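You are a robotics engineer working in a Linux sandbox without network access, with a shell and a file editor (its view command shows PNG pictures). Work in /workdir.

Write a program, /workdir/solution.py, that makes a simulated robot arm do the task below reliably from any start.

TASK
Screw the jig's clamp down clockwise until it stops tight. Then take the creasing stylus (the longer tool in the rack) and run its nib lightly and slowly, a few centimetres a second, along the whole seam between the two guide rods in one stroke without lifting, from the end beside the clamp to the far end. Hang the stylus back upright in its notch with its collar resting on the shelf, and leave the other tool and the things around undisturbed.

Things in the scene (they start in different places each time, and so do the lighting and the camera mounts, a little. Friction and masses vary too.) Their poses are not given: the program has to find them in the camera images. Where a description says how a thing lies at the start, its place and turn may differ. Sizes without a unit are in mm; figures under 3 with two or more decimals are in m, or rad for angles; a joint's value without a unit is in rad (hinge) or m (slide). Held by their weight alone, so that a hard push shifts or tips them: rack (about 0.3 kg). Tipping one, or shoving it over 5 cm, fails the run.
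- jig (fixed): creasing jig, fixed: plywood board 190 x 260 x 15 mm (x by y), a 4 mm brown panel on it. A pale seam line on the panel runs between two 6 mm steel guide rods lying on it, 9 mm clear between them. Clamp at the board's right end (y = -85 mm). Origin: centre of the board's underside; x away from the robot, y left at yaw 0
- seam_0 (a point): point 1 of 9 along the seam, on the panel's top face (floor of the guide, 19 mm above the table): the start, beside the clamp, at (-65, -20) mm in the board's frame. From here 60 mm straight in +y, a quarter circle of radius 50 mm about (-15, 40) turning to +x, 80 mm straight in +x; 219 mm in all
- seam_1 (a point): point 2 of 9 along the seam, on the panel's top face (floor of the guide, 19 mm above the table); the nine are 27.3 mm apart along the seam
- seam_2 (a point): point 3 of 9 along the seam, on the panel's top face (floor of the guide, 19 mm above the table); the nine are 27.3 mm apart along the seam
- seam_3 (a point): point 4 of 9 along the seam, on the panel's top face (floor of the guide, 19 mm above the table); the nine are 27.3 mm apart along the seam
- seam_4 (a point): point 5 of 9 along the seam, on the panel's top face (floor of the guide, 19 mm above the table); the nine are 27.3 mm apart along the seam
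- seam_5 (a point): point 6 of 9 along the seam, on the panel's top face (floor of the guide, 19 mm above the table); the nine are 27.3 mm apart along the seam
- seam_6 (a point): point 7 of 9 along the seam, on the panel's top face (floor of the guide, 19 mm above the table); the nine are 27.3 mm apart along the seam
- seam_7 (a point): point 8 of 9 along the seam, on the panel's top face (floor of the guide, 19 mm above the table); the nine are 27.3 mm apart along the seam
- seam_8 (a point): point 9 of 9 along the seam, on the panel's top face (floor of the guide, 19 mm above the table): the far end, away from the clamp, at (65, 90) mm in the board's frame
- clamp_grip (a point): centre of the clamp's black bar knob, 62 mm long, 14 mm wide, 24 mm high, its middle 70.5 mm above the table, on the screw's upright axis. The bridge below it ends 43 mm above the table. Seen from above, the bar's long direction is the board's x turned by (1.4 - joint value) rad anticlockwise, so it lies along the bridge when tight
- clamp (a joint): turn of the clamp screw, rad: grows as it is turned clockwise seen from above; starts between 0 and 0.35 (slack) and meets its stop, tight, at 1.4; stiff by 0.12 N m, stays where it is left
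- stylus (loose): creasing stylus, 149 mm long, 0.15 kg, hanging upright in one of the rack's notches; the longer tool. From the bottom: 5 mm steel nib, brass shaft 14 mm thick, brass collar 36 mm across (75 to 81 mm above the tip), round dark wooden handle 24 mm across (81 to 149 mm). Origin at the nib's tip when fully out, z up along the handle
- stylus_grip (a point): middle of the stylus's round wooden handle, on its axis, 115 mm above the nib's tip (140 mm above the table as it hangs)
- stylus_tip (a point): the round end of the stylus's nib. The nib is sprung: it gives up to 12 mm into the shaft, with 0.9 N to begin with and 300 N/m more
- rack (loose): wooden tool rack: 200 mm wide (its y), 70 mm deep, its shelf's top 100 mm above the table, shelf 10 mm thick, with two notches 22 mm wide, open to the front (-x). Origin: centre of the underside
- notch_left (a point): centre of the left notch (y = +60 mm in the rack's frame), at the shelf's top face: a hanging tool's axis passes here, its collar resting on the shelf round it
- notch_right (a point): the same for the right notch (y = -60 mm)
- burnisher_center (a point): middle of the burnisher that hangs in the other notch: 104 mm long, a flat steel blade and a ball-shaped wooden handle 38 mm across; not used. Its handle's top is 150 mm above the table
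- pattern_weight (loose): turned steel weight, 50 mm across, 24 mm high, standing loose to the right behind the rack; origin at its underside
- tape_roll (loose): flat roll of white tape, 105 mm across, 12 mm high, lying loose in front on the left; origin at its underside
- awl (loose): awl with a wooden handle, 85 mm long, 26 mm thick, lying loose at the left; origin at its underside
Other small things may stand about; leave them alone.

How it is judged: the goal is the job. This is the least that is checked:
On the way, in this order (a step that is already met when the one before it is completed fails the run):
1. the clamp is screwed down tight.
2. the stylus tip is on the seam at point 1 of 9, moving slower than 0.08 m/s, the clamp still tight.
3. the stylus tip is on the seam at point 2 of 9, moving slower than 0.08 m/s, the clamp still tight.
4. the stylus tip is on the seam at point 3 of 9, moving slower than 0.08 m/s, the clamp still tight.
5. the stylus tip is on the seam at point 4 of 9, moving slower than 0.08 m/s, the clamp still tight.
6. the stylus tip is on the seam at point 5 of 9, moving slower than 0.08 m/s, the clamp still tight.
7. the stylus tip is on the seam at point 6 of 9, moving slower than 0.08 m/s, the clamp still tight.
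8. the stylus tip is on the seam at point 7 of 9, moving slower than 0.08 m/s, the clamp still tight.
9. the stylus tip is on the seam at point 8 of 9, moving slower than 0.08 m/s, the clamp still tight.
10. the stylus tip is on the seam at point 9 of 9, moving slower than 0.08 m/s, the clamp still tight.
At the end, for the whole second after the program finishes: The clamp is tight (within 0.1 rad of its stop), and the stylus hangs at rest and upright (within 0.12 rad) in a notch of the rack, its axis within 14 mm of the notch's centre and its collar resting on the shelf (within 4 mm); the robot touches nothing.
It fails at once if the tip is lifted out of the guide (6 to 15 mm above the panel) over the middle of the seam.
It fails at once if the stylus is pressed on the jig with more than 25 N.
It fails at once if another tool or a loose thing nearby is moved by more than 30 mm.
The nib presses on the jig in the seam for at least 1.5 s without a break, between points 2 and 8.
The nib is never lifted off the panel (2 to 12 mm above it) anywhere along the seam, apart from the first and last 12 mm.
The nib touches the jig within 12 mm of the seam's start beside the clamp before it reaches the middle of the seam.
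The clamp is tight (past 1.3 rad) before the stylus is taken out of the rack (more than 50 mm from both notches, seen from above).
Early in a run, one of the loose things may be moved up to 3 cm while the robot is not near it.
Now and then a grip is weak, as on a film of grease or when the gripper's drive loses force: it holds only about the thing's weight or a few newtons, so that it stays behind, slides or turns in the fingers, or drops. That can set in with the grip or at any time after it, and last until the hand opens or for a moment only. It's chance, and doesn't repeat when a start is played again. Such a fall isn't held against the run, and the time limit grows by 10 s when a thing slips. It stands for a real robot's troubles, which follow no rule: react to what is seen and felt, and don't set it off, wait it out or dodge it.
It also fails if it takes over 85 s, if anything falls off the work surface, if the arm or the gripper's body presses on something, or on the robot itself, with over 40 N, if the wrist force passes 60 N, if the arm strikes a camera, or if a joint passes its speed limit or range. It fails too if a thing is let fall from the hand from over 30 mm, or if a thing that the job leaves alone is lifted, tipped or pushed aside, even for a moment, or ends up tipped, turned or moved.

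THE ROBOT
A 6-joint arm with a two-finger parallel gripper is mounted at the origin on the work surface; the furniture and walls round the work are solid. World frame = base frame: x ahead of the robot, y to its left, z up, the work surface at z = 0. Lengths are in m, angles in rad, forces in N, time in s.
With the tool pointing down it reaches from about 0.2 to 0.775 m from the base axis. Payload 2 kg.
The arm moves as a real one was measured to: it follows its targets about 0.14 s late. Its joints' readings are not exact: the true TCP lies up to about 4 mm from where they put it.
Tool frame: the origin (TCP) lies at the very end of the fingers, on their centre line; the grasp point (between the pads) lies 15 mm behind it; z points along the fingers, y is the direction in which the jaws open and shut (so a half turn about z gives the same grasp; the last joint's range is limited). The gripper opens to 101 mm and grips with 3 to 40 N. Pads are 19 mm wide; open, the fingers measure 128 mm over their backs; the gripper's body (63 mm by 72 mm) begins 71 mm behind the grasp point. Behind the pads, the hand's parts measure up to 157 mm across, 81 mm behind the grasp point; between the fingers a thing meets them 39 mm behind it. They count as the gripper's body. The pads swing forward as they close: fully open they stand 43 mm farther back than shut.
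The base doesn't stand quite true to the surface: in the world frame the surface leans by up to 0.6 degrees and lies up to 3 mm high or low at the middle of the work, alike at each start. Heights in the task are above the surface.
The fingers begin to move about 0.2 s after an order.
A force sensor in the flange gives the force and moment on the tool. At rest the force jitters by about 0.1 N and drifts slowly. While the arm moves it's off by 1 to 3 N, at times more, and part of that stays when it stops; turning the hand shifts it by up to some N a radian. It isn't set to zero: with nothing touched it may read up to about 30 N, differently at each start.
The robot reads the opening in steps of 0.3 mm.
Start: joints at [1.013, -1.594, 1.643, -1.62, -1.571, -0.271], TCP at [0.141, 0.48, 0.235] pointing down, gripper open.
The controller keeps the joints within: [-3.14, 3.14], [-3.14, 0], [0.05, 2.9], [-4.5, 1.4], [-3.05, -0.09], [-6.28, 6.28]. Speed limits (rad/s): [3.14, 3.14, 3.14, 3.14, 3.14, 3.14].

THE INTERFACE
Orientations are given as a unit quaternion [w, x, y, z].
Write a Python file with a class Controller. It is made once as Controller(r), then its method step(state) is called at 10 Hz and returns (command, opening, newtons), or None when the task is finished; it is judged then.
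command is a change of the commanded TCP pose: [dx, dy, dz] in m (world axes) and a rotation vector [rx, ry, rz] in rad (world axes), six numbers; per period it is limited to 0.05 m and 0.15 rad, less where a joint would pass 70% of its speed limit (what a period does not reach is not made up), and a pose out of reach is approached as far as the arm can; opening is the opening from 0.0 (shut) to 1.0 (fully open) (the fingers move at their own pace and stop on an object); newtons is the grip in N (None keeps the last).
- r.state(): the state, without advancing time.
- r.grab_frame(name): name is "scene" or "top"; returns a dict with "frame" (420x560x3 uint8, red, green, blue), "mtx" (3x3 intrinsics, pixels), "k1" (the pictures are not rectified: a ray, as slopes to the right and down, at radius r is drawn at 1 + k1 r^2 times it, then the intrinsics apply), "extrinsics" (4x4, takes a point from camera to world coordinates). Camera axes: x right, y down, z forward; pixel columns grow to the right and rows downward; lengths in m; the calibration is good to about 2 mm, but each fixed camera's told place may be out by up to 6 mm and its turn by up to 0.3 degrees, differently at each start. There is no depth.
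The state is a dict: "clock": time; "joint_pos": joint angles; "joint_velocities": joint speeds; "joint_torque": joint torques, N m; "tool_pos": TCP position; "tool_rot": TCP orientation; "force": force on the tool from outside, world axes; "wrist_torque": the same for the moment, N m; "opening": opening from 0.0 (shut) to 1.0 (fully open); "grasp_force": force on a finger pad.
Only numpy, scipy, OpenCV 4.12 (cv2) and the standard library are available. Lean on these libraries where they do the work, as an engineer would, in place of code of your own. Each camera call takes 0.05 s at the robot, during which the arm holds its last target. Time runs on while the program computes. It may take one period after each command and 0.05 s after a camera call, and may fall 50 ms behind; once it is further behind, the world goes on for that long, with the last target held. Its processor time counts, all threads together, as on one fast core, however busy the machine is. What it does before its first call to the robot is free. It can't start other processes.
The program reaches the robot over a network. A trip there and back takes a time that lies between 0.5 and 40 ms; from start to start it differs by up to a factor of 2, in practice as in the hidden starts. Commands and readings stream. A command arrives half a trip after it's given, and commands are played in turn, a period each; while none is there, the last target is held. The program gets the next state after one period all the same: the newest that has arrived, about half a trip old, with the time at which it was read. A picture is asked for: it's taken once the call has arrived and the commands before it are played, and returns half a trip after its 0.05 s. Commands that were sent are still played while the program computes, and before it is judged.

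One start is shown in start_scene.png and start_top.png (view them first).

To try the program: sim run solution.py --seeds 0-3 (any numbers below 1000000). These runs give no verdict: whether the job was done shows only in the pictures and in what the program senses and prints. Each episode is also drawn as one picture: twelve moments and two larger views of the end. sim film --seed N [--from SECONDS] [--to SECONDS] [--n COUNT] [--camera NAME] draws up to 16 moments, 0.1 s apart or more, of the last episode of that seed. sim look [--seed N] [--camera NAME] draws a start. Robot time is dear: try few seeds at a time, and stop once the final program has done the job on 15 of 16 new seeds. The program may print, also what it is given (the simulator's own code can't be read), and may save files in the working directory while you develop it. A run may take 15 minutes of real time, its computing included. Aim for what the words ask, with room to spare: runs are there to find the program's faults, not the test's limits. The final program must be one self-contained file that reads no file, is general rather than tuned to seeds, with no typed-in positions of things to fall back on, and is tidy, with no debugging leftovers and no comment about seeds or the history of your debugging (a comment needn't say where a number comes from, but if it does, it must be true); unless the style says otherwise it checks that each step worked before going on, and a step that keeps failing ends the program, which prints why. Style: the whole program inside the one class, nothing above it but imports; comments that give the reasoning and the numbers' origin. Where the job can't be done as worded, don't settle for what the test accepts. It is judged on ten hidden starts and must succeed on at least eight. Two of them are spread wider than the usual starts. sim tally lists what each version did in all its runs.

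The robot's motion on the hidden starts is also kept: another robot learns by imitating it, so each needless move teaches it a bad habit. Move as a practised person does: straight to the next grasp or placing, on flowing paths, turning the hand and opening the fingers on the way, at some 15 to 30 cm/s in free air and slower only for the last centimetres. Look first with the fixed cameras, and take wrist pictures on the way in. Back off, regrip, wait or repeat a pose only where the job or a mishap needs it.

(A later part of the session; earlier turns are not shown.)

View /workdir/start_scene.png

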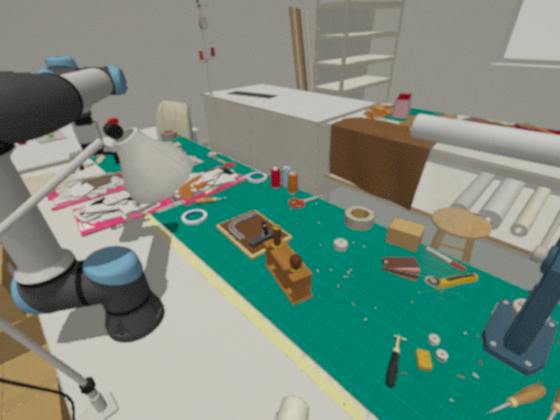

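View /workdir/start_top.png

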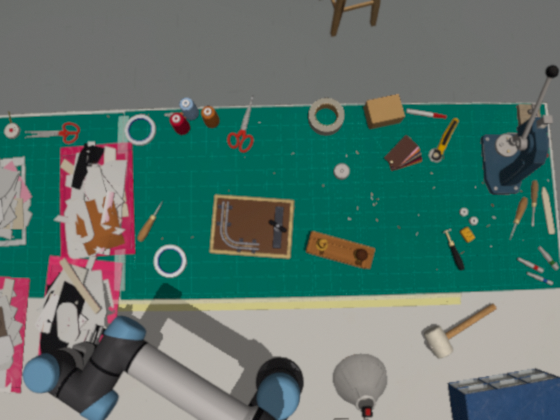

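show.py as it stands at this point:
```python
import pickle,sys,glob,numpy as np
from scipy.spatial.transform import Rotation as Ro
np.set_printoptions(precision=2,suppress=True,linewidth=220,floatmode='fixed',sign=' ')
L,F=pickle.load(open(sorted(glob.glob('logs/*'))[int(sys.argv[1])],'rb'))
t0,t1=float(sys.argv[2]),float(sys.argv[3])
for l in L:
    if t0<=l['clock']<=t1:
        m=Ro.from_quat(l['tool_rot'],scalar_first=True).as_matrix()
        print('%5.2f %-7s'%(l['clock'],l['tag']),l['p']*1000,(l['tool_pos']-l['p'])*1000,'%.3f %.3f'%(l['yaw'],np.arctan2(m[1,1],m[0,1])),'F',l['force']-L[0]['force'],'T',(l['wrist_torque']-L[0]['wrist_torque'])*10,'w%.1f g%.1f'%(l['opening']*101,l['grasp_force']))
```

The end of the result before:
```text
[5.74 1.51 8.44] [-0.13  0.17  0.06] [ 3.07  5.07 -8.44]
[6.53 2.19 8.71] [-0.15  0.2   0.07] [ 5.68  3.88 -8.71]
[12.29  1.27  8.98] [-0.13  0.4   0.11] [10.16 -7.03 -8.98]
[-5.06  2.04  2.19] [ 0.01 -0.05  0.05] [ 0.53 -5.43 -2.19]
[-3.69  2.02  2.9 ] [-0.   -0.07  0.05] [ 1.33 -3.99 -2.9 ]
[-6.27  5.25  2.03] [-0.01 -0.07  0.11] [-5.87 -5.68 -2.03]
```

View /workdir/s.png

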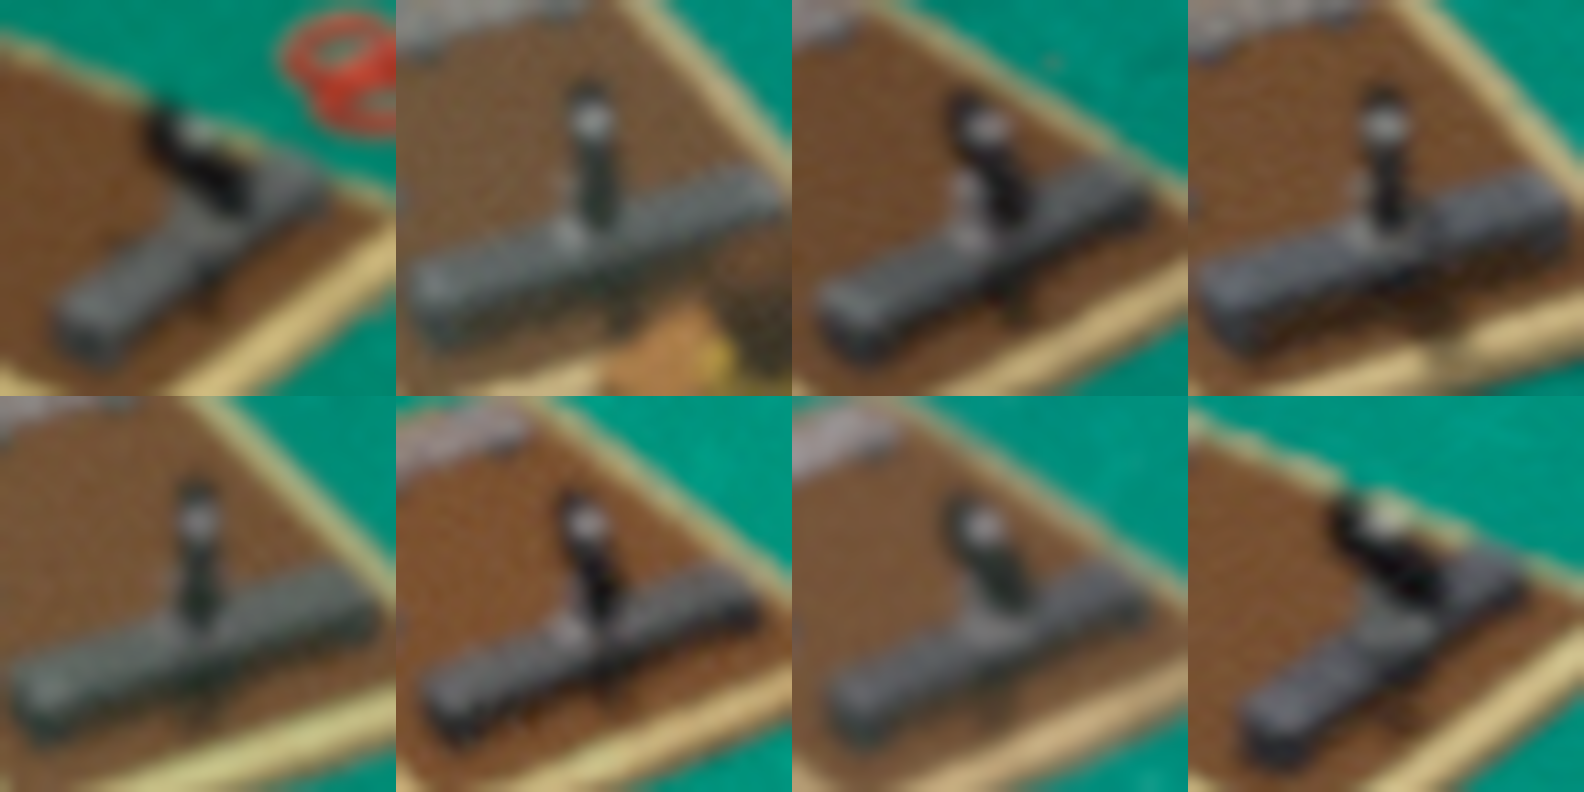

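```bash
cd /workdir; mkdir -p old; mv logs/* old; cat base.py > exp2.py; cat >> exp2.py <<'E'
class Controller(Base):
    def follow(s,g=.8): s.p=s.p+g*(s.st['tool_pos']-s.p)
    def run(s):
        s.look();sc=s.r.grab_frame('scene');s.snap()
        js=fit(sc,jig,s.jig,[.0015,.0015,.01,.05],12)[0]
        rs=fit(sc,lambda v:rack(np.r_[v,0,0,0],s.side),s.rack+(js-s.jig)[:3],[.0015,.0015,.01],10)[0]
        kt=place(s.jig,[0,-.085,.067]);ks=place(js,[0,-.085,.067]);k=(kt+ks)/2
        a=s.jig[2]+s.jig[3]-np.pi/2
        s.op=.45;s.tag='go'
        yield from s.move([k+[0,0,.07]],a,2.5)
        yield from s.move([k],a,.7)
        s.tag='close';s.op=0;s.N=6;yield from s.wait(3)
        T0=s.st['wrist_torque'][2]
        for i in range(9):
            s.follow();yield
            if i==5:s.N=25
        s.tag='turn';D=[]
        for i in range(45):
            s.follow();s.yaw-=np.clip((s.yaw-s.jig[2]+np.pi/2)*.4,.02,.08)
            yield
            m=Ro.from_quat(s.st['tool_rot'],scalar_first=True).as_matrix();D.append([*m[:2,1],m[:2,1]@s.st['tool_pos'][:2]])
            if abs(s.st['wrist_torque'][2]-T0)>.45:break
        D=np.array(D);c,res=np.linalg.lstsq(D[:,:2],D[:,2])[:2]
        print('knob-top',(c-kt[:2])*1000,'knob-scene',(c-ks[:2])*1000,np.sqrt(res/len(D))*1000,s.yaw-s.jig[2]+np.pi/2,s.st['opening']*101)
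        s.op=.45;s.tag='open';yield from s.wait(4)
        off=np.r_[c-kt[:2],0];J=s.jig[:3]+off
        g=place(s.rack,[0,s.side*.06,.131])+off;gs=place(rs,[0,s.side*.06,.131])+np.r_[c-ks[:2],0]
        print('stylus scene-top',(gs-g)*1000)
        a=s.rack[2]-np.pi/2;s.tag='torack';s.op=.55
        yield from s.move([s.p+[0,0,.13]],s.yaw,.9)
        yield from s.move([g+[0,0,.07]],a,1.4)
        yield from s.move([g],a,.8)
        yield from s.wait(3);s.tag='pre';s.snap();yield
        s.tag='grip';s.op=0;s.N=40;yield from s.wait(9);s.snap();yield
        s.tag='lift';yield from s.move([g+[0,0,.14]],a,1.1)
        p0,h=seam(.002);b=J[2]+h-np.pi;top=place(J,p0)+[0,0,.106]
        s.tag='carry';yield from s.move([top+[0,0,.14]],b,1.6)
        yield from s.move([top+[0,0,.015]],b,1.0)
        s.tag='hover';yield from s.wait(6);s.snap();yield
        s.tag='down'
        for i in range(14):s.p=s.p-[0,0,.0015];yield
        s.tag='sit';yield from s.wait(6);s.snap();yield
        def probe(h):
            n=np.array([-np.sin(h),np.cos(h),0]);q=s.p.copy()
            for u in np.r_[np.arange(0,4,.5),np.arange(4,-4,-.5),np.arange(-4,.1,.5)]:
                s.p=q+n*u/1000;yield
        s.tag='probe';yield from probe(J[2]+h)
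        s.tag='stroke';z=s.p[2]
        for u in np.arange(.002,.2185,.0035):
            p,h=seam(u);s.p=place(J,p);s.p[2]=z;s.yaw=J[2]+h-np.pi;yield
        s.tag='sit2';yield from s.wait(6);s.snap();yield
        s.tag='probe2';yield from probe(J[2]+h)
        s.tag='up';yield from s.move([s.p+[0,0,.02]],s.yaw,.5)
        s.tag='hover2';yield from s.wait(6);s.snap();yield
        s.tag='back';yield from s.move([s.p+[0,0,.13]],s.yaw,1)
        yield from s.move([g+[0,0,.14]],a,1.8)
        s.snap();s.tag='hang';yield from s.move([g+[0,0,.001]],a,1.6)
        yield from s.wait(3);s.op=.55;s.tag='rel';yield from s.wait(5)
        yield from s.move([g+[0,0,.08]],a,.7);s.snap()
E
sim run exp2.py --seeds 2-4;  python3 show.py -1 3.5 99 | cut -c1-190 | grep -v -E 'torack|carry|back'
```

```text
seed 2: ran (41.32 s, 0.28 s of it while the program computed)
  peaks (forces smoothed over 0.04 s; joint_speed as a share of its limit): {'wrist_N': 15.71, 'joint_speed': 0.58}
  printed:
    [ 0.53048941  0.07360131 -0.24474816  1.14877755] [ 0.55738417 -0.21390899 -0.31666808] -1
    knob-top [-4.5697355 -4.143119 ] knob-scene [ 2.5723195  -8.19344763] [0.09996434] -0.05922404892693134 12.582916666666666
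    stylus scene-top [0.93305307 1.61601916 0.        ]
seed 3: stopped at 9.40 s: the arm or the gripper's body pressed on something with over 40 N (arm forearm on clamp_lamp_c11) (9.4 s, 0.29 s of it while the program computed)
  peaks (forces smoothed over 0.04 s; joint_speed as a share of its limit): {'wrist_N': 11.19, 'joint_speed': 0.29}
  printed:
    [0.48671846 0.11366054 0.05163649 1.16951514] [ 0.57198166 -0.39661376 -0.2590613 ] -1
    knob-top [1.91338387 3.9316544 ] knob-scene [ 2.41559987 -1.55287156] [0.04004022] -0.0533745491743971 12.88250992063492
    stylus scene-top [4.11190419 5.04899819 0.        ]
seed 4: ran (41.04 s, 0.28 s of it while the program computed)
  peaks (forces smoothed over 0.04 s; joint_speed as a share of its limit): {'wrist_N': 25.1, 'joint_speed': 0.54}
  printed:
    [ 0.57900897  0.01938373 -0.25583377  1.04161443] [ 0.60572377 -0.30174356 -0.26523183] 1
    knob-top [ 7.98382227 -3.32938413] knob-scene [ 3.95116466 -5.38630925] [0.10174882] -0.045091283104073954 12.582916666666666
    stylus scene-top [ 6.28712755 -1.00414533  0.        ]
seed 2 drawn, picture: /workdir/pics/film_29_2.png
seed 3 drawn, picture: /workdir/pics/film_29_3.png
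seed 4 drawn, picture: /workdir/pics/film_29_4.png
3 run
 3.54 go      [506.32  -6.84  80.88] [ 0.23 -0.04 20.69] -0.667 -0.667 F [ 0.85 -0.40  0.49] T [ 0.27 -0.36 -0.17] w45.5 g0.0
 3.64 go      [506.32  -6.84  70.88] [ 0.13 -0.03 16.96] -0.667 -0.667 F [-0.96 -1.89  1.03] T [ 0.34 -0.36 -0.22] w45.5 g0.0
 3.74 go      [506.32  -6.84  67.00] [-0.03  0.01  9.60] -0.667 -0.667 F [-0.76 -1.42 -0.10] T [ 0.33 -0.47 -0.15] w45.5 g0.0
 3.84 close   [506.32  -6.84  67.00] [-0.12  0.02  3.08] -0.667 -0.667 F [-1.06 -0.35  0.66] T [ 0.20 -0.41 -0.22] w45.5 g0.0
 3.94 close   [506.32  -6.84  67.00] [-0.10  0.03  0.72] -0.667 -0.667 F [ 0.27 -0.52  0.65] T [ 0.29 -0.32 -0.08] w45.5 g0.0
 4.04 close   [506.32  -6.84  67.00] [-0.03  0.00  0.17] -0.667 -0.667 F [ 0.05 -1.46  0.26] T [ 0.42 -0.35 -0.16] w36.3 g0.0
 4.14 close   [506.30  -6.84  67.13] [ 0.02 -0.01 -0.08] -0.667 -0.667 F [-0.09 -1.51  0.59] T [ 0.27 -0.40 -0.06] w23.4 g0.0
 4.24 close   [506.31  -6.84  67.07] [ 1.06 -0.84  0.56] -0.667 -0.667 F [ 9.05 -7.06 -3.86] T [-20.10 -32.07   0.77] w16.8 g5.8
 4.34 close   [507.16  -7.52  67.51] [ 0.27 -0.22  0.10] -0.667 -0.667 F [ 9.40 -6.58 -2.86] T [-19.30 -30.86   0.81] w16.8 g5.6
 4.44 close   [507.38  -7.69  67.59] [ 0.47 -0.39  0.18] -0.667 -0.667 F [10.09 -6.37 -4.42] T [-19.32 -32.38   0.90] w15.6 g5.8
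 4.54 close   [507.75  -8.00  67.74] [ 0.47 -0.37  0.15] -0.667 -0.667 F [ 9.92 -6.74 -4.59] T [-18.86 -32.79   0.90] w14.7 g5.8
 4.64 close   [508.13  -8.30  67.86] [ 0.41 -0.34  0.14] -0.667 -0.667 F [ 9.62 -5.79 -4.82] T [-17.08 -31.03   0.95] w13.8 g6.1
 4.74 close   [508.46  -8.57  67.96] [ 0.24 -0.17  0.22] -0.667 -0.667 F [ 5.53 -4.39 -0.46] T [-10.97 -17.67   1.44] w12.6 g27.7
 4.84 close   [508.65  -8.71  68.14] [ 0.14 -0.10  0.05] -0.667 -0.667 F [ 3.81 -2.60  0.33] T [ -6.47 -10.78   1.36] w12.6 g27.8
 4.94 close   [508.76  -8.79  68.18] [ 0.07 -0.07  0.03] -0.667 -0.667 F [ 2.74 -2.37  0.11] T [-3.86 -7.36  1.40] w12.6 g27.8
 5.04 turn    [508.81  -8.84  68.20] [ 0.06 -0.04  0.02] -0.747 -0.673 F [ 1.23 -2.18 -1.13] T [-3.28 -6.28  1.22] w12.6 g27.7
 5.14 turn    [508.86  -8.87  68.22] [ 0.17 -0.14  0.03] -0.827 -0.720 F [ 2.75 -4.11 -2.97] T [ -6.28 -12.36   1.50] w12.6 g27.5
 5.24 turn    [509.00  -8.98  68.24] [ 0.25 -0.24  0.01] -0.907 -0.791 F [ 4.93 -4.49 -6.17] T [-10.96 -20.32   1.57] w12.6 g27.2
 5.34 turn    [509.19  -9.17  68.25] [ 0.30 -0.31  0.03] -0.987 -0.869 F [ 6.61 -6.32 -7.71] T [-15.25 -26.65   1.77] w12.6 g27.0
 5.44 turn    [509.43  -9.42  68.28] [ 0.29 -0.35 -0.00] -1.067 -0.948 F [ 7.22 -6.61 -8.85] T [-18.90 -30.35   1.73] w12.6 g26.8
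 5.54 turn    [509.67  -9.70  68.28] [ 0.32 -0.41  0.02] -1.147 -1.028 F [ 6.85 -8.45 -9.09] T [-21.78 -31.98   1.76] w12.6 g26.7
 5.64 turn    [509.93 -10.02  68.29] [ 0.29 -0.44 -0.00] -1.227 -1.108 F [ 8.13 -7.97 -9.63] T [-24.12 -31.97   1.94] w12.6 g26.7
 5.74 turn    [510.16 -10.38  68.29] [ 0.28 -0.48  0.02] -1.307 -1.188 F [  8.06 -10.19  -9.33] T [-25.90 -30.75   1.81] w12.6 g26.7
 5.84 turn    [510.39 -10.76  68.31] [ 0.25 -0.51 -0.00] -1.387 -1.268 F [  6.32 -10.24  -8.78] T [-27.35 -28.80   2.02] w12.6 g26.8
 5.94 turn    [510.59 -11.17  68.31] [ 0.19 -0.52 -0.02] -1.467 -1.348 F [  5.27 -10.56  -8.82] T [-28.60 -26.10   1.97] w12.6 g26.8
 6.04 turn    [510.74 -11.58  68.29] [ 0.18 -0.54  0.00] -1.547 -1.428 F [ 3.97 -9.70 -8.04] T [-29.35 -22.87   1.94] w12.6 g26.9
 6.14 turn    [510.89 -12.01  68.29] [ 0.13 -0.56 -0.00] -1.627 -1.508 F [  2.89 -11.14  -7.31] T [-30.06 -19.22   1.96] w12.6 g27.0
 6.24 turn    [510.99 -12.46  68.29] [ 0.09 -0.56 -0.01] -1.702 -1.588 F [  1.84 -11.71  -6.64] T [-30.50 -15.61   2.06] w12.6 g27.2
 6.34 turn    [511.07 -12.91  68.28] [ 0.04 -0.56 -0.02] -1.748 -1.663 F [ -0.01 -10.03  -5.60] T [-30.05 -11.76   1.81] w12.6 g27.3
 6.44 turn    [511.10 -13.35  68.27] [ 0.01 -0.49 -0.01] -1.775 -1.720 F [-1.24 -9.65 -3.56] T [-27.16  -8.15   1.71] w12.6 g27.4
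 6.54 turn    [511.11 -13.74  68.26] [ 0.01 -0.38  0.00] -1.795 -1.757 F [-1.25 -8.77 -2.65] T [-22.72  -5.41   1.61] w12.6 g27.6
 6.64 turn    [511.12 -14.05  68.27] [-0.02 -0.29 -0.01] -1.815 -1.783 F [-3.23 -6.52 -2.19] T [-17.97  -3.58   1.43] w12.6 g27.6
 6.74 turn    [511.10 -14.28  68.26] [-0.02 -0.24 -0.01] -1.835 -1.805 F [-1.92 -5.52 -1.95] T [-14.07  -2.35   1.58] w12.6 g27.7
 6.84 turn    [511.09 -14.48  68.25] [-0.01 -0.20  0.01] -1.855 -1.825 F [-2.66 -4.86 -0.81] T [-11.43  -1.58   1.79] w12.6 g27.8
 6.94 turn    [511.08 -14.64  68.25] [-0.01 -0.10 -0.00] -1.875 -1.845 F [-3.42 -3.20 -0.36] T [-8.02 -1.38  5.06] w12.6 g29.8
 7.04 open    [511.08 -14.64  68.25] [-0.01 -0.15  0.02] -1.875 -1.863 F [-3.83 -3.35  0.05] T [-6.05 -1.10  7.41] w12.6 g33.3
 7.14 open    [511.08 -14.64  68.25] [-0.00 -0.16  0.03] -1.875 -1.871 F [-3.44 -2.85  0.37] T [-5.30 -0.96  8.34] w12.6 g35.2
 7.24 open    [511.08 -14.64  68.25] [-0.05 -0.01 -0.06] -1.875 -1.874 F [-4.07 -1.30  0.52] T [ 0.72 -1.83 -0.29] w21.9 g0.0
 7.34 open    [511.08 -14.64  68.25] [-0.00 -0.00 -0.00] -1.875 -1.875 F [-4.82 -0.92  0.12] T [ 0.67 -1.73 -0.36] w34.8 g0.0
10.97 pre     [ 534.13 -275.07  131.00] [ 0.00  0.01  0.00] -1.887 -1.887 F [-2.14 -1.56  0.41] T [ 0.62 -1.68  0.00] w55.4 g0.0
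11.07 grip    [ 534.13 -275.07  131.00] [ 0.01 -0.00  0.01] -1.887 -1.887 F [-2.21 -1.44  0.19] T [ 0.68 -1.84  0.17] w55.4 g0.0
11.18 grip    [ 534.13 -275.07  131.00] [ 0.01  0.01  0.00] -1.887 -1.887 F [-2.49 -1.61  0.24] T [ 0.56 -1.53 -0.05] w55.4 g0.0
11.28 grip    [ 534.13 -275.07  131.00] [ 0.00  0.01  0.01] -1.887 -1.887 F [-2.56 -1.25  0.42] T [ 0.55 -1.85  0.01] w46.1 g0.0
11.38 grip    [ 534.13 -275.07  131.00] [ 0.00 -0.01  0.01] -1.887 -1.887 F [-2.50 -1.43  0.03] T [ 0.56 -1.77  0.18] w33.6 g0.0
11.47 grip    [ 534.13 -275.07  131.00] [ 0.11 -0.08  0.20] -1.887 -1.887 F [-3.23 -1.62  4.82] T [ 1.33  1.04  0.14] w22.8 g36.1
11.57 grip    [ 534.13 -275.07  131.00] [ 0.15 -0.10  0.29] -1.887 -1.887 F [-1.97 -2.01  2.96] T [ 0.75 -1.46  0.09] w22.8 g35.5
11.68 grip    [ 534.13 -275.07  131.00] [ 0.15 -0.11  0.28] -1.887 -1.887 F [-2.46 -2.15  2.95] T [ 0.57 -1.73  0.11] w22.8 g35.6
11.78 grip    [ 534.13 -275.07  131.00] [ 0.14 -0.09  0.23] -1.887 -1.887 F [-1.85 -1.62  2.16] T [-0.00 -2.25  0.14] w22.8 g28.1
11.88 grip    [ 534.13 -275.07  131.00] [ 0.13 -0.10  0.23] -1.887 -1.887 F [-1.49 -1.80  2.30] T [ 0.03 -2.29  0.12] w23.1 g27.7
12.11 grip    [ 534.13 -275.07  131.00] [ 0.13 -0.11  0.23] -1.887 -1.887 F [-1.73 -1.75  1.96] T [ 0.13 -2.40  0.21] w23.1 g27.7
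12.21 lift    [ 534.13 -275.07  134.26] [ 0.03 -0.02 -2.92] -1.887 -1.887 F [-1.61 -2.26 -1.60] T [ 0.61 -1.78  0.15] w23.1 g27.5
12.31 lift    [ 534.13 -275.07  143.20] [-0.16  0.13 -9.93] -1.887 -1.887 F [-1.96 -1.86 -2.36] T [ 0.64 -1.63  0.12] w23.1 g27.5
12.41 lift    [ 534.13 -275.07  156.56] [ -0.16   0.13 -16.83] -1.887 -1.887 F [-3.37 -1.18 -2.24] T [ 0.70 -1.78  0.01] w23.1 g27.5
12.51 lift    [ 534.13 -275.07  173.07] [ -0.08   0.07 -22.30] -1.887 -1.887 F [-2.10 -2.58 -2.05] T [ 0.68 -1.76  0.04] w23.1 g27.5
12.61 lift    [ 534.13 -275.07  191.48] [  0.02  -0.01 -25.98] -1.887 -1.887 F [-2.97 -2.74 -2.36] T [ 0.80 -1.65 -0.12] w23.1 g27.5
12.71 lift    [ 534.13 -275.07  210.52] [  0.12  -0.08 -27.82] -1.887 -1.887 F [-2.75 -1.67 -0.45] T [ 0.55 -1.86 -0.14] w23.1 g27.5
12.81 lift    [ 534.13 -275.07  228.93] [  0.18  -0.14 -27.76] -1.887 -1.887 F [-3.40 -1.01  0.21] T [ 0.50 -1.69  0.03] w23.1 g27.5
12.91 lift    [ 534.13 -275.07  245.44] [  0.23  -0.17 -25.81] -1.887 -1.887 F [-3.51 -1.41 -1.90] T [ 0.72 -1.76  0.02] w23.1 g27.5
13.01 lift    [ 534.13 -275.07  258.80] [  0.22  -0.18 -21.99] -1.887 -1.887 F [-2.97 -1.20 -2.10] T [ 0.61 -1.87  0.03] w23.1 g27.5
13.11 lift    [ 534.13 -275.07  267.74] [  0.20  -0.16 -16.30] -1.887 -1.887 F [-2.25 -1.62 -0.86] T [ 0.66 -1.92 -0.05] w23.1 g27.5
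13.21 lift    [ 534.13 -275.07  271.00] [ 0.16 -0.13 -8.74] -1.887 -1.887 F [-2.93 -1.72 -1.58] T [ 0.60 -1.80 -0.08] w23.1 g27.5
15.91 hover   [ 458.50   67.74  140.00] [-0.21  0.03  2.79] -1.816 -1.816 F [-2.72 -0.30 -1.24] T [ 0.45 -1.74 -0.13] w23.1 g27.5
16.01 hover   [ 458.50   67.74  140.00] [-0.15  0.02  0.60] -1.816 -1.816 F [-3.13 -1.94 -0.14] T [ 0.53 -1.60 -0.04] w23.1 g27.5
16.11 hover   [ 458.50   67.74  140.00] [-0.10  0.02  0.06] -1.816 -1.816 F [-3.69 -1.53 -0.01] T [ 0.45 -1.68 -0.17] w23.1 g27.5
16.21 hover   [ 458.50   67.74  140.00] [-0.08  0.01 -0.06] -1.816 -1.816 F [-2.80 -1.50 -0.30] T [ 0.57 -1.76 -0.02] w23.1 g27.5
16.31 hover   [ 458.50   67.74  140.00] [-0.07  0.01 -0.09] -1.816 -1.816 F [-3.08 -1.48 -0.06] T [ 0.45 -1.66 -0.15] w23.1 g27.5
16.41 hover   [ 458.50   67.74  140.00] [-0.08  0.02 -0.10] -1.816 -1.816 F [-2.94 -1.49 -0.33] T [ 0.60 -1.58 -0.08] w23.1 g27.5
16.64 hover   [ 458.50   67.74  140.00] [-0.08  0.02 -0.10] -1.816 -1.816 F [-2.83 -1.54 -0.26] T [ 0.51 -1.62  0.11] w23.1 g27.5
16.74 down    [ 458.50   67.74  138.50] [-0.06  0.01  1.31] -1.816 -1.816 F [-2.90 -1.82 -0.04] T [ 0.54 -1.70 -0.11] w23.1 g27.5
16.84 down    [ 458.50   67.74  137.00] [-0.05  0.01  1.94] -1.816 -1.816 F [-3.39 -1.86 -0.79] T [ 0.63 -1.61 -0.17] w23.1 g27.5
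16.94 down    [ 458.50   67.74  135.50] [-0.07  0.01  2.09] -1.816 -1.816 F [-3.18 -1.84 -0.24] T [ 0.60 -1.63 -0.10] w23.1 g27.5
17.04 down    [ 458.50   67.74  134.00] [-0.07  0.02  2.13] -1.816 -1.816 F [-2.98 -1.83 -1.61] T [ 0.76 -1.61 -0.07] w23.1 g27.5
17.14 down    [ 458.50   67.74  132.50] [-0.07  0.01  2.14] -1.816 -1.816 F [-3.21 -1.08 -1.60] T [ 0.63 -1.70 -0.17] w23.1 g27.5
17.24 down    [ 458.50   67.74  131.00] [-0.07  0.01  2.14] -1.816 -1.816 F [-3.10 -1.32 -1.31] T [ 0.66 -1.65 -0.10] w23.1 g27.5
17.34 down    [ 458.50   67.74  129.50] [-0.08  0.02  2.14] -1.816 -1.816 F [-3.28 -0.69 -0.74] T [ 0.52 -1.74 -0.05] w23.1 g27.5
17.44 down    [ 458.50   67.74  128.00] [-0.08  0.01  2.13] -1.816 -1.816 F [-3.16 -1.70 -2.48] T [ 0.83 -1.73 -0.13] w23.1 g27.5
17.54 down    [ 458.50   67.74  126.50] [-0.08  0.00  2.14] -1.816 -1.816 F [-2.66 -1.15 -1.36] T [ 0.65 -1.81 -0.12] w23.1 g27.5
17.64 down    [ 458.50   67.74  125.00] [-0.08  0.02  2.14] -1.816 -1.816 F [-3.11 -1.81 -1.16] T [ 0.76 -1.74 -0.10] w23.1 g27.5
17.74 down    [ 458.50   67.74  123.50] [-0.07  0.01  2.14] -1.816 -1.816 F [-2.65 -2.00 -1.15] T [ 0.61 -2.16 -0.07] w23.1 g27.5
17.84 down    [ 458.50   67.74  122.00] [-0.05  0.01  2.15] -1.816 -1.816 F [-2.97 -1.38 -0.59] T [ 0.56 -2.20 -0.03] w23.1 g27.5
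17.94 down    [ 458.50   67.74  120.50] [-0.00 -0.00  2.21] -1.816 -1.816 F [-3.15 -1.83  0.04] T [ 0.50 -1.88 -0.03] w23.1 g27.6
18.04 down    [ 458.50   67.74  119.00] [ 0.01 -0.01  2.25] -1.816 -1.816 F [-3.10 -2.39  1.04] T [ 0.55 -1.47 -0.04] w23.1 g27.7
18.14 sit     [ 458.50   67.74  119.00] [ 0.02 -0.01  0.87] -1.816 -1.816 F [-2.75 -1.19  1.36] T [ 0.47 -1.49 -0.02] w23.1 g27.7
18.24 sit     [ 458.50   67.74  119.00] [ 0.03 -0.02  0.27] -1.816 -1.816 F [-2.20 -0.56  2.28] T [ 0.12 -1.32 -0.14] w23.1 g27.7
18.34 sit     [ 458.50   67.74  119.00] [ 0.05 -0.01  0.12] -1.816 -1.816 F [-2.37 -0.75  1.91] T [ 0.23 -1.11 -0.01] w23.1 g27.7
18.44 sit     [ 458.50   67.74  119.00] [ 0.06 -0.00  0.09] -1.816 -1.816 F [-2.65 -0.90  2.58] T [ 0.15 -1.22  0.00] w23.1 g27.7
18.54 sit     [ 458.50   67.74  119.00] [ 0.07 -0.02  0.09] -1.816 -1.816 F [-3.03 -1.00  2.38] T [ 0.11 -1.19 -0.08] w23.1 g27.7
18.64 sit     [ 458.50   67.74  119.00] [ 0.06 -0.02  0.08] -1.816 -1.816 F [-2.80 -0.53  2.23] T [ 0.30 -1.22 -0.11] w23.1 g27.7
18.88 sit     [ 458.50   67.74  119.00] [ 0.06 -0.01  0.07] -1.816 -1.816 F [-3.02 -0.71  2.14] T [ 0.18 -1.13 -0.05] w23.1 g27.7
18.98 probe   [ 458.50   67.74  119.00] [ 0.07 -0.02  0.09] -1.816 -1.816 F [-2.83 -0.53  2.16] T [ 0.26 -1.05 -0.05] w23.1 g27.7
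19.07 probe   [ 458.01   67.87  119.00] [ 0.51 -0.13  0.07] -1.816 -1.816 F [-2.97 -0.82  1.94] T [ 0.16 -1.34 -0.04] w23.1 g27.7
19.18 probe   [ 457.52   67.99  119.00] [ 0.74 -0.19  0.09] -1.816 -1.816 F [-3.12 -0.28  1.86] T [ 0.04 -2.17 -0.23] w23.1 g27.7
19.27 probe   [ 457.04   68.11  119.00] [ 0.80 -0.20  0.09] -1.816 -1.816 F [-2.70 -1.26  1.70] T [ 0.07 -2.11 -0.14] w23.1 g27.7
19.38 probe   [ 456.55   68.23  119.00] [ 0.81 -0.20  0.10] -1.816 -1.816 F [-2.26 -0.74  1.13] T [ 0.22 -1.98 -0.09] w23.1 g27.7
19.48 probe   [ 456.07   68.35  119.00] [ 0.81 -0.20  0.10] -1.816 -1.816 F [-2.11 -1.01  1.14] T [ 0.38 -1.99 -0.04] w23.1 g27.7
19.57 probe   [ 455.58   68.47  119.00] [ 0.81 -0.20  0.09] -1.816 -1.816 F [-2.93 -0.80  0.80] T [ 0.33 -2.05 -0.09] w23.1 g27.7
19.68 probe   [ 455.10   68.59  119.00] [ 0.82 -0.21  0.09] -1.816 -1.816 F [-3.10 -1.32  0.87] T [ 0.27 -2.07 -0.18] w23.1 g27.7
19.77 probe   [ 454.61   68.71  119.00] [ 0.80 -0.19  0.09] -1.816 -1.816 F [-2.29 -1.45  1.21] T [ 0.25 -2.06 -0.02] w23.1 g27.7
19.88 probe   [ 455.10   68.59  119.00] [-0.10  0.03  0.09] -1.816 -1.816 F [-2.84 -1.14  0.87] T [ 0.34 -2.00 -0.04] w23.1 g27.7
19.98 probe   [ 455.58   68.47  119.00] [-0.50  0.14  0.09] -1.816 -1.816 F [-2.65 -1.52  0.84] T [ 0.51 -1.53 -0.12] w23.1 g27.7
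20.07 probe   [ 456.07   68.35  119.00] [-0.64  0.14  0.08] -1.816 -1.816 F [-2.99 -1.61  0.34] T [ 0.53 -0.90 -0.05] w23.1 g27.7
20.18 probe   [ 456.55   68.23  119.00] [-0.68  0.15  0.06] -1.816 -1.816 F [-3.43 -1.65  0.13] T [ 0.28 -0.98 -0.14] w23.1 g27.7
20.27 probe   [ 457.04   68.11  119.00] [-0.68  0.16  0.07] -1.816 -1.816 F [-3.40 -1.43  0.22] T [ 0.11 -0.79 -0.12] w23.1 g27.7
< truncated lines 126-174 >
....03] -2.686 -2.581 F [-4.47 -0.59 -0.71] T [-1.22 -0.64  0.22] w23.1 g27.7
25.27 stroke  [ 502.23  158.22  119.00] [-4.71 -2.34  0.02] -2.756 -2.651 F [-5.35 -1.13 -0.27] T [-1.21 -0.50  0.10] w23.1 g27.7
25.38 stroke  [ 505.52  159.42  119.00] [-4.87 -2.00  0.02] -2.826 -2.721 F [-6.33 -0.15  0.86] T [-1.06 -0.26  0.30] w23.1 g27.7
25.48 stroke  [ 508.88  160.39  119.00] [-4.98 -1.64  0.03] -2.896 -2.791 F [-6.73 -0.23  1.39] T [-0.92 -0.26  0.25] w23.1 g27.7
25.57 stroke  [ 512.30  161.13  119.00] [-5.08 -1.28  0.02] -2.966 -2.861 F [-5.15 -0.27  0.97] T [-0.83 -0.22  0.33] w23.1 g27.7
25.68 stroke  [ 515.77  161.62  119.00] [-5.17 -0.93  0.02] -3.036 -2.931 F [-4.87  0.07  0.73] T [-0.77 -0.40  0.48] w23.1 g27.7
25.77 stroke  [ 519.26  161.87  119.00] [-5.22 -0.56  0.01] -3.106 -3.001 F [-5.58  0.15  1.29] T [-0.59 -0.31  0.41] w23.1 g27.7
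25.88 stroke  [ 522.76  161.87  119.00] [-5.25 -0.19  0.04] -3.176 -3.071 F [-4.99  0.48  0.51] T [-0.75 -0.19  0.24] w23.1 g27.7
25.98 stroke  [ 526.25  161.63  119.00] [-5.24  0.13  0.03] -3.246 -3.141 F [-4.70  0.10 -0.09] T [-0.71 -0.14  0.33] w23.1 g27.7
26.07 stroke  [ 529.71  161.15  119.00] [-5.22  0.55  0.01] -3.316 3.072 F [-5.72  0.31  1.08] T [-0.48 -0.31  0.49] w23.1 g27.7
26.18 stroke  [ 533.14  160.42  119.00] [-5.17  0.93  0.02] -3.386 3.002 F [-6.04  0.89 -0.09] T [-0.42 -0.24  0.59] w23.1 g27.7
26.27 stroke  [ 536.53  159.57  119.00] [-5.12  1.19  0.01] -3.386 2.937 F [-5.84  1.43 -0.44] T [-0.41 -0.37  0.48] w23.1 g27.7
26.38 stroke  [ 539.93  158.72  119.00] [-5.10  1.27  0.02] -3.386 2.908 F [-5.27  1.30  0.53] T [-0.26 -0.31  0.53] w23.1 g27.7
26.48 stroke  [ 543.32  157.88  119.00] [-5.11  1.29  0.01] -3.386 2.900 F [-4.17  1.33  0.02] T [-0.37 -0.32  0.54] w23.1 g27.7
26.57 stroke  [ 546.72  157.03  119.00] [-5.11  1.30  0.00] -3.386 2.898 F [-4.87  0.57 -0.35] T [-0.36 -0.37  0.69] w23.1 g27.7
26.68 stroke  [ 550.11  156.18  119.00] [-5.11  1.30  0.01] -3.386 2.897 F [-4.63  1.44  0.65] T [-0.45 -0.28  0.68] w23.1 g27.7
26.77 stroke  [ 553.51  155.33  119.00] [-5.10  1.30  0.01] -3.386 2.897 F [-4.90  1.88  1.06] T [-0.40 -0.41  0.52] w23.1 g27.7
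26.88 stroke  [ 556.91  154.48  119.00] [-5.10  1.29  0.01] -3.386 2.897 F [-5.18  1.19  0.49] T [-0.49 -0.26  0.45] w23.1 g27.7
26.98 stroke  [ 560.30  153.64  119.00] [-5.10  1.30  0.01] -3.386 2.897 F [-5.98  1.30 -0.15] T [-0.38 -0.29  0.41] w23.1 g27.7
27.07 stroke  [ 563.70  152.79  119.00] [-5.10  1.30  0.01] -3.386 2.897 F [-5.20  1.96 -0.13] T [-0.30 -0.44  0.37] w23.1 g27.7
27.18 stroke  [ 567.09  151.94  119.00] [-5.10  1.30  0.02] -3.386 2.897 F [-4.57  1.83  0.22] T [-0.46 -0.30  0.38] w23.1 g27.7
27.27 stroke  [ 570.49  151.09  119.00] [-5.10  1.30  0.02] -3.386 2.897 F [-5.38  1.61  0.19] T [-0.35 -0.30  0.67] w23.1 g27.7
27.38 stroke  [ 573.88  150.24  119.00] [-5.09  1.30  0.01] -3.386 2.897 F [-6.25  2.17 -0.46] T [-0.47 -0.46  0.46] w23.1 g27.7
27.48 stroke  [ 577.28  149.40  119.00] [-5.10  1.29  0.01] -3.386 2.897 F [-4.88  0.94 -0.13] T [-0.39 -0.29  0.52] w23.1 g27.7
27.57 stroke  [ 580.68  148.55  119.00] [-5.10  1.30  0.01] -3.386 2.897 F [-4.58  0.82 -0.11] T [-0.59 -0.34  0.51] w23.1 g27.7
27.68 stroke  [ 584.07  147.70  119.00] [-5.10  1.30  0.02] -3.386 2.897 F [-4.06  1.65  0.57] T [-0.48 -0.34  0.42] w23.1 g27.7
27.77 stroke  [ 587.47  146.85  119.00] [-5.10  1.30  0.02] -3.386 2.897 F [-4.69  1.57  0.50] T [-0.36 -0.32  0.39] w23.1 g27.7
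27.88 stroke  [ 590.86  146.00  119.00] [-5.10  1.30  0.02] -3.386 2.897 F [-5.55  0.98  0.88] T [-0.35 -0.31  0.58] w23.1 g27.7
27.98 stroke  [ 594.26  145.15  119.00] [-5.11  1.30  0.02] -3.386 2.897 F [-4.33  2.37  0.65] T [-0.30 -0.44  0.31] w23.1 g27.7
28.07 stroke  [ 597.65  144.31  119.00] [-5.10  1.30  0.02] -3.386 2.897 F [-4.53  2.20  0.64] T [-0.61 -0.34  0.44] w23.1 g27.7
28.18 stroke  [ 601.05  143.46  119.00] [-5.10  1.30  0.02] -3.386 2.897 F [-4.87  1.53  0.18] T [-0.39 -0.30  0.57] w23.1 g27.7
28.27 stroke  [ 604.45  142.61  119.00] [-5.10  1.31  0.01] -3.386 2.897 F [-5.16  0.68  1.00] T [-0.34 -0.45  0.56] w23.1 g27.7
28.38 stroke  [ 607.84  141.76  119.00] [-5.11  1.31  0.01] -3.386 2.897 F [-4.14  1.70  1.14] T [-0.36 -0.28  0.52] w23.1 g27.7
28.48 sit2    [ 607.84  141.76  119.00] [-1.92  0.49  0.00] -3.386 2.897 F [-3.04  1.93  0.16] T [-0.69 -1.17  0.28] w23.1 g27.7
28.57 sit2    [ 607.84  141.76  119.00] [-0.50  0.13 -0.00] -3.386 2.897 F [-4.27  1.04  0.52] T [-0.56 -1.25  0.59] w23.1 g27.7
28.68 sit2    [ 607.84  141.76  119.00] [-0.13  0.04  0.00] -3.386 2.897 F [-3.89  1.04  0.90] T [-0.78 -1.30  0.48] w23.1 g27.7
28.77 sit2    [ 607.84  141.76  119.00] [-0.04  0.03  0.01] -3.386 2.897 F [-4.15  1.20  0.51] T [-0.56 -1.43  0.61] w23.1 g27.7
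28.88 sit2    [ 607.84  141.76  119.00] [-0.02  0.02  0.02] -3.386 2.897 F [-3.85  1.27  0.58] T [-0.67 -1.16  0.59] w23.1 g27.7
28.98 sit2    [ 607.84  141.76  119.00] [-0.01  0.02  0.03] -3.386 2.897 F [-3.70  0.97  0.74] T [-0.72 -1.02  0.46] w23.1 g27.7
29.21 sit2    [ 607.84  141.76  119.00] [-0.01  0.03  0.03] -3.386 2.897 F [-3.89  1.24  0.74] T [-0.73 -1.14  0.54] w23.1 g27.7
29.31 probe2  [ 607.84  141.76  119.00] [-0.01  0.02  0.03] -3.386 2.897 F [-3.59  1.31  0.74] T [-0.64 -1.18  0.42] w23.1 g27.7
29.41 probe2  [ 607.96  142.25  119.00] [-0.14 -0.40  0.02] -3.386 2.897 F [-3.96  0.94  0.73] T [-0.70 -1.05  0.53] w23.1 g27.7
29.51 probe2  [ 608.08  142.73  119.00] [-0.17 -0.65  0.04] -3.386 2.897 F [-4.36  0.93  1.03] T [-1.21 -1.16  0.67] w23.1 g27.7
29.61 probe2  [ 608.20  143.22  119.00] [-0.18 -0.70  0.04] -3.386 2.897 F [-4.35  1.04  0.84] T [-1.30 -1.23  0.74] w23.1 g27.7
29.71 probe2  [ 608.33  143.70  119.00] [-0.18 -0.73  0.03] -3.386 2.897 F [-4.70  0.96  0.90] T [-1.23 -1.17  0.62] w23.1 g27.7
29.81 probe2  [ 608.45  144.19  119.00] [-0.18 -0.73  0.04] -3.386 2.897 F [-4.66  0.97  0.82] T [-1.23 -1.14  0.55] w23.1 g27.7
29.91 probe2  [ 608.57  144.67  119.00] [-0.19 -0.72  0.03] -3.386 2.897 F [-4.97  0.98  0.05] T [-1.23 -1.41  0.54] w23.1 g27.7
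30.01 probe2  [ 608.69  145.16  119.00] [-0.19 -0.72  0.03] -3.386 2.897 F [-5.14  1.05  0.65] T [-1.15 -1.30  0.64] w23.1 g27.7
30.11 probe2  [ 608.81  145.64  119.00] [-0.18 -0.72  0.04] -3.386 2.897 F [-4.70  0.79  0.29] T [-1.22 -1.24  0.59] w23.1 g27.7
30.21 probe2  [ 608.69  145.16  119.00] [ 0.04  0.19  0.03] -3.386 2.897 F [-4.62  1.59  0.20] T [-1.19 -1.45  0.49] w23.1 g27.7
30.31 probe2  [ 608.57  144.67  119.00] [ 0.15  0.53  0.03] -3.386 2.897 F [-4.54  0.89  0.40] T [-0.67 -1.59  0.45] w23.1 g27.7
30.41 probe2  [ 608.45  144.19  119.00] [ 0.19  0.73  0.04] -3.386 2.897 F [-4.70  1.89  0.68] T [ 0.03 -1.82  0.59] w23.1 g27.7
30.51 probe2  [ 608.33  143.70  119.00] [ 0.19  0.77  0.03] -3.386 2.897 F [-4.93  1.51  0.10] T [-0.09 -1.87  0.53] w23.1 g27.7
30.61 probe2  [ 608.20  143.22  119.00] [ 0.19  0.76  0.04] -3.386 2.897 F [-4.58  1.78  0.16] T [-0.20 -1.86  0.37] w23.1 g27.7
30.71 probe2  [ 608.08  142.73  119.00] [ 0.18  0.76  0.03] -3.386 2.897 F [-4.83  1.61  0.18] T [-0.15 -1.90  0.59] w23.1 g27.7
30.81 probe2  [ 607.96  142.25  119.00] [ 0.19  0.76  0.03] -3.386 2.897 F [-4.01  1.69 -0.01] T [-0.20 -1.80  0.55] w23.1 g27.7
30.91 probe2  [ 607.84  141.76  119.00] [ 0.19  0.76  0.04] -3.386 2.897 F [-4.15  1.25  0.24] T [-0.08 -1.82  0.58] w23.1 g27.7
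31.01 probe2  [ 607.72  141.28  119.00] [ 0.18  0.77  0.03] -3.386 2.897 F [-4.42  1.45  0.58] T [-0.09 -1.59  0.50] w23.1 g27.7
31.11 probe2  [ 607.60  140.79  119.00] [ 0.19  0.76  0.03] -3.386 2.897 F [-3.94  1.28  0.34] T [-0.11 -1.66  0.58] w23.1 g27.7
31.21 probe2  [ 607.48  140.31  119.00] [ 0.18  0.76  0.03] -3.386 2.897 F [-4.39  1.28  0.36] T [-0.14 -1.62  0.51] w23.1 g27.7
31.31 probe2  [ 607.36  139.82  119.00] [ 0.18  0.76  0.04] -3.386 2.897 F [-3.93  1.83  0.56] T [-0.30 -1.74  0.52] w23.1 g27.7
31.41 probe2  [ 607.24  139.34  119.00] [ 0.17  0.77  0.03] -3.386 2.897 F [-4.04  2.31  0.26] T [-0.24 -1.62  0.30] w23.1 g27.7
31.51 probe2  [ 607.11  138.85  119.00] [ 0.17  0.77  0.02] -3.386 2.897 F [-3.79  2.27  0.15] T [-0.26 -1.54  0.25] w23.1 g27.7
31.61 probe2  [ 606.99  138.37  119.00] [ 0.18  0.75  0.02] -3.386 2.897 F [-4.03  2.26 -0.49] T [-0.20 -1.55  0.47] w23.1 g27.7
31.71 probe2  [ 606.87  137.88  119.00] [ 0.18  0.77  0.03] -3.386 2.897 F [-3.97  2.17  0.49] T [-0.24 -1.61  0.36] w23.1 g27.7
31.81 probe2  [ 606.99  138.37  119.00] [-0.06 -0.15  0.01] -3.386 2.897 F [-3.92  2.35  0.48] T [-0.52 -1.50  0.31] w23.1 g27.7
31.91 probe2  [ 607.11  138.85  119.00] [-0.17 -0.50  0.02] -3.386 2.897 F [-4.40  2.73  0.01] T [-0.72 -1.23  0.31] w23.1 g27.7
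32.01 probe2  [ 607.24  139.34  119.00] [-0.18 -0.69  0.03] -3.386 2.897 F [-4.51  2.36  0.07] T [-1.62 -1.57  0.30] w23.1 g27.7
32.11 probe2  [ 607.36  139.82  119.00] [-0.18 -0.72  0.03] -3.386 2.897 F [-4.13  1.52 -0.32] T [-1.50 -1.52  0.38] w23.1 g27.7
32.21 probe2  [ 607.48  140.31  119.00] [-0.19 -0.73  0.02] -3.386 2.897 F [-4.45  1.84 -0.18] T [-1.59 -1.42  0.38] w23.1 g27.7
32.31 probe2  [ 607.60  140.79  119.00] [-0.18 -0.74  0.03] -3.386 2.897 F [-3.98  1.99  0.17] T [-1.46 -1.51  0.43] w23.1 g27.7
32.41 probe2  [ 607.72  141.28  119.00] [-0.18 -0.74  0.03] -3.386 2.897 F [-4.75  1.16  0.04] T [-1.30 -1.63  0.58] w23.1 g27.7
32.51 probe2  [ 607.84  141.76  119.00] [-0.19 -0.73  0.02] -3.386 2.897 F [-5.24  0.94  0.12] T [-1.45 -1.55  0.56] w23.1 g27.7
32.61 up      [ 607.84  141.76  121.08] [-0.13 -0.28 -1.96] -3.386 2.897 F [-5.24  0.97  0.17] T [-1.43 -1.75  0.53] w23.1 g27.7
32.71 up      [ 607.84  141.76  126.04] [-0.09 -0.09 -5.55] -3.386 2.897 F [-4.74  1.52 -0.25] T [-1.50 -2.15  0.57] w23.1 g27.7
32.81 up      [ 607.84  141.76  131.96] [-0.15 -0.02 -7.99] -3.386 2.897 F [-3.75  1.58 -2.56] T [-1.15 -2.56  0.51] w23.1 g27.5
32.91 up      [ 607.84  141.76  136.92] [-0.08 -0.00 -7.84] -3.386 2.897 F [-5.23  1.10 -2.09] T [-0.96 -2.44  0.42] w23.1 g27.5
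33.01 up      [ 607.84  141.76  139.00] [-0.02  0.01 -4.89] -3.386 2.897 F [-3.72  1.10 -1.72] T [-1.11 -2.46  0.36] w23.1 g27.5
33.11 hover2  [ 607.84  141.76  139.00] [ 0.02 -0.01 -1.64] -3.386 2.897 F [-4.58  1.49 -1.44] T [-1.19 -2.52  0.66] w23.1 g27.5
33.21 hover2  [ 607.84  141.76  139.00] [-0.02  0.01 -0.48] -3.386 2.897 F [-4.55  1.05 -2.35] T [-1.02 -2.64  0.55] w23.1 g27.5
33.31 hover2  [ 607.84  141.76  139.00] [-0.05  0.00 -0.21] -3.386 2.897 F [-4.73  0.94 -1.81] T [-1.00 -2.70  0.51] w23.1 g27.5
33.41 hover2  [ 607.84  141.76  139.00] [-0.07 -0.01 -0.16] -3.386 2.897 F [-4.94  1.27 -2.06] T [-0.99 -2.56  0.55] w23.1 g27.5
33.51 hover2  [ 607.84  141.76  139.00] [-0.08  0.01 -0.14] -3.386 2.897 F [-4.83  1.18 -2.02] T [-0.96 -2.66  0.53] w23.1 g27.5
33.61 hover2  [ 607.84  141.76  139.00] [-0.08  0.01 -0.14] -3.386 2.897 F [-4.81  1.12 -1.68] T [-0.96 -2.60  0.44] w23.1 g27.5
33.84 hover2  [ 607.84  141.76  139.00] [-0.07 -0.00 -0.12] -3.386 2.897 F [-4.99  1.05 -2.00] T [-1.11 -2.57  0.62] w23.1 g27.5
36.88 hang    [ 534.13 -275.07  269.44] [ 0.04  0.48  1.27] -1.887 -1.890 F [-2.49 -1.48 -1.90] T [ 0.31 -1.69 -0.03] w23.1 g27.6
36.98 hang    [ 534.13 -275.07  265.03] [ 0.02  0.10  4.66] -1.887 -1.888 F [-3.21 -0.66 -1.06] T [ 0.66 -1.80 -0.06] w23.1 g27.6
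37.08 hang    [ 534.13 -275.07  258.17] [ 0.02  0.01  8.32] -1.887 -1.888 F [-2.46 -0.63 -0.89] T [ 0.54 -1.71 -0.11] w23.1 g27.6
37.17 hang    [ 534.13 -275.07  249.28] [ 0.05 -0.03 11.60] -1.887 -1.888 F [-2.61 -1.58 -1.32] T [ 0.54 -1.78  0.05] w23.1 g27.6
37.27 hang    [ 534.13 -275.07  238.76] [ 0.06 -0.04 14.31] -1.887 -1.887 F [-2.60 -0.78 -0.74] T [ 0.43 -1.67 -0.10] w23.1 g27.6
37.38 hang    [ 534.13 -275.07  227.02] [ 0.07 -0.06 16.42] -1.887 -1.887 F [-4.17  0.65 -0.71] T [ 0.56 -1.74 -0.09] w23.1 g27.6
37.48 hang    [ 534.13 -275.07  214.46] [ 0.08 -0.06 17.92] -1.887 -1.887 F [-2.71 -2.04 -0.95] T [ 0.60 -1.66  0.03] w23.1 g27.6
37.58 hang    [ 534.13 -275.07  201.50] [ 0.09 -0.07 18.81] -1.887 -1.887 F [-1.48 -2.50 -0.03] T [ 0.53 -1.54  0.07] w23.1 g27.6
37.67 hang    [ 534.13 -275.07  188.54] [ 0.09 -0.06 19.10] -1.887 -1.887 F [-4.12 -1.08 -1.14] T [ 0.63 -1.80 -0.12] w23.1 g27.6
37.77 hang    [ 534.13 -275.07  175.98] [ 0.07 -0.06 18.77] -1.887 -1.887 F [-2.01 -1.56 -1.65] T [ 0.63 -1.79 -0.07] w23.1 g27.5
37.88 hang    [ 534.13 -275.07  164.24] [ 0.05 -0.03 17.84] -1.887 -1.887 F [-4.26 -1.87 -0.47] T [ 0.59 -1.78 -0.10] w23.1 g27.5
37.98 hang    [ 534.13 -275.07  153.72] [ 0.03 -0.02 16.32] -1.887 -1.887 F [-3.68 -0.85 -0.21] T [ 0.68 -1.93 -0.18] w23.1 g27.5
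38.08 hang    [ 534.13 -275.07  144.83] [-0.01  0.01 14.17] -1.887 -1.887 F [-2.22 -2.15 -0.82] T [ 0.71 -1.71  0.07] w23.1 g27.5
38.17 hang    [ 534.13 -275.07  137.97] [-0.04  0.04 11.42] -1.887 -1.887 F [-2.69 -1.05 -2.40] T [ 0.79 -1.81 -0.08] w23.1 g27.5
38.27 hang    [ 534.13 -275.07  133.56] [-0.07  0.07  8.07] -1.887 -1.887 F [-4.38 -2.28 -1.82] T [ 0.70 -1.84 -0.04] w23.1 g27.5
38.38 hang    [ 534.13 -275.07  132.00] [-0.11  0.09  4.13] -1.887 -1.887 F [-3.35 -1.36 -1.46] T [ 0.68 -1.78 -0.15] w23.1 g27.5
38.48 hang    [ 534.13 -275.07  132.00] [-0.10  0.09  1.18] -1.887 -1.887 F [-3.28 -1.64 -1.78] T [ 0.72 -1.75 -0.06] w23.1 g27.5
38.58 hang    [ 534.13 -275.07  132.00] [-0.09  0.09  0.15] -1.887 -1.887 F [-3.08 -1.37 -1.27] T [ 0.59 -1.61 -0.09] w23.1 g27.5
38.67 hang    [ 534.13 -275.07  132.00] [-0.07  0.07 -0.06] -1.887 -1.887 F [-3.39 -1.24 -1.06] T [ 0.46 -1.74 -0.07] w23.1 g27.5
38.77 rel     [ 534.13 -275.07  132.00] [-0.06  0.06 -0.11] -1.887 -1.887 F [-3.12 -0.94 -0.69] T [ 0.52 -1.80 -0.15] w23.1 g27.5
38.88 rel     [ 534.13 -275.07  132.00] [-0.05  0.06 -0.11] -1.887 -1.887 F [-2.86 -1.18 -0.71] T [ 0.62 -1.80 -0.07] w23.1 g27.5
38.98 rel     [ 534.13 -275.07  132.00] [ 0.01  0.01 -0.02] -1.887 -1.887 F [-2.87 -0.92  0.24] T [ 0.54 -1.73 -0.02] w32.1 g0.0
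39.08 rel     [ 534.13 -275.07  132.00] [ 0.01 -0.01 -0.00] -1.887 -1.887 F [-3.31 -0.85  0.42] T [ 0.52 -1.75 -0.19] w44.9 g0.0
39.17 rel     [ 534.13 -275.07  132.00] [ 0.01 -0.00  0.01] -1.887 -1.887 F [-3.33 -0.90  0.33] T [ 0.53 -1.67 -0.13] w55.4 g0.0
39.27 rel     [ 534.13 -275.07  136.38] [-0.06  0.06 -4.14] -1.887 -1.887 F [-3.37 -0.86 -0.68] T [ 0.68 -1.79 -0.11] w55.4 g0.0
39.38 rel     [ 534.13 -275.07  147.66] [ -0.11   0.09 -12.51] -1.887 -1.887 F [-2.48 -2.03 -0.29] T [ 0.65 -1.69  0.12] w55.4 g0.0
39.48 rel     [ 534.13 -275.07  163.09] [ -0.08   0.08 -19.75] -1.887 -1.887 F [-2.96 -1.34 -1.53] T [ 0.78 -1.89 -0.10] w55.4 g0.0
39.58 rel     [ 534.13 -275.07  179.91] [  0.03  -0.02 -23.59] -1.887 -1.887 F [-4.28 -1.79 -1.20] T [ 0.68 -1.79 -0.03] w55.4 g0.0
39.67 rel     [ 534.13 -275.07  195.34] [  0.15  -0.11 -23.42] -1.887 -1.887 F [-2.26 -2.05 -1.71] T [ 0.62 -1.82 -0.10] w55.4 g0.0
39.77 rel     [ 534.13 -275.07  206.62] [  0.21  -0.17 -19.18] -1.887 -1.887 F [-2.61 -0.19  0.25] T [ 0.77 -1.90 -0.16] w55.4 g0.0
39.88 rel     [ 534.13 -275.07  211.00] [  0.24  -0.17 -10.84] -1.887 -1.887 F [-2.50 -1.41  0.52] T [ 0.78 -1.74 -0.11] w55.4 g0.0
```

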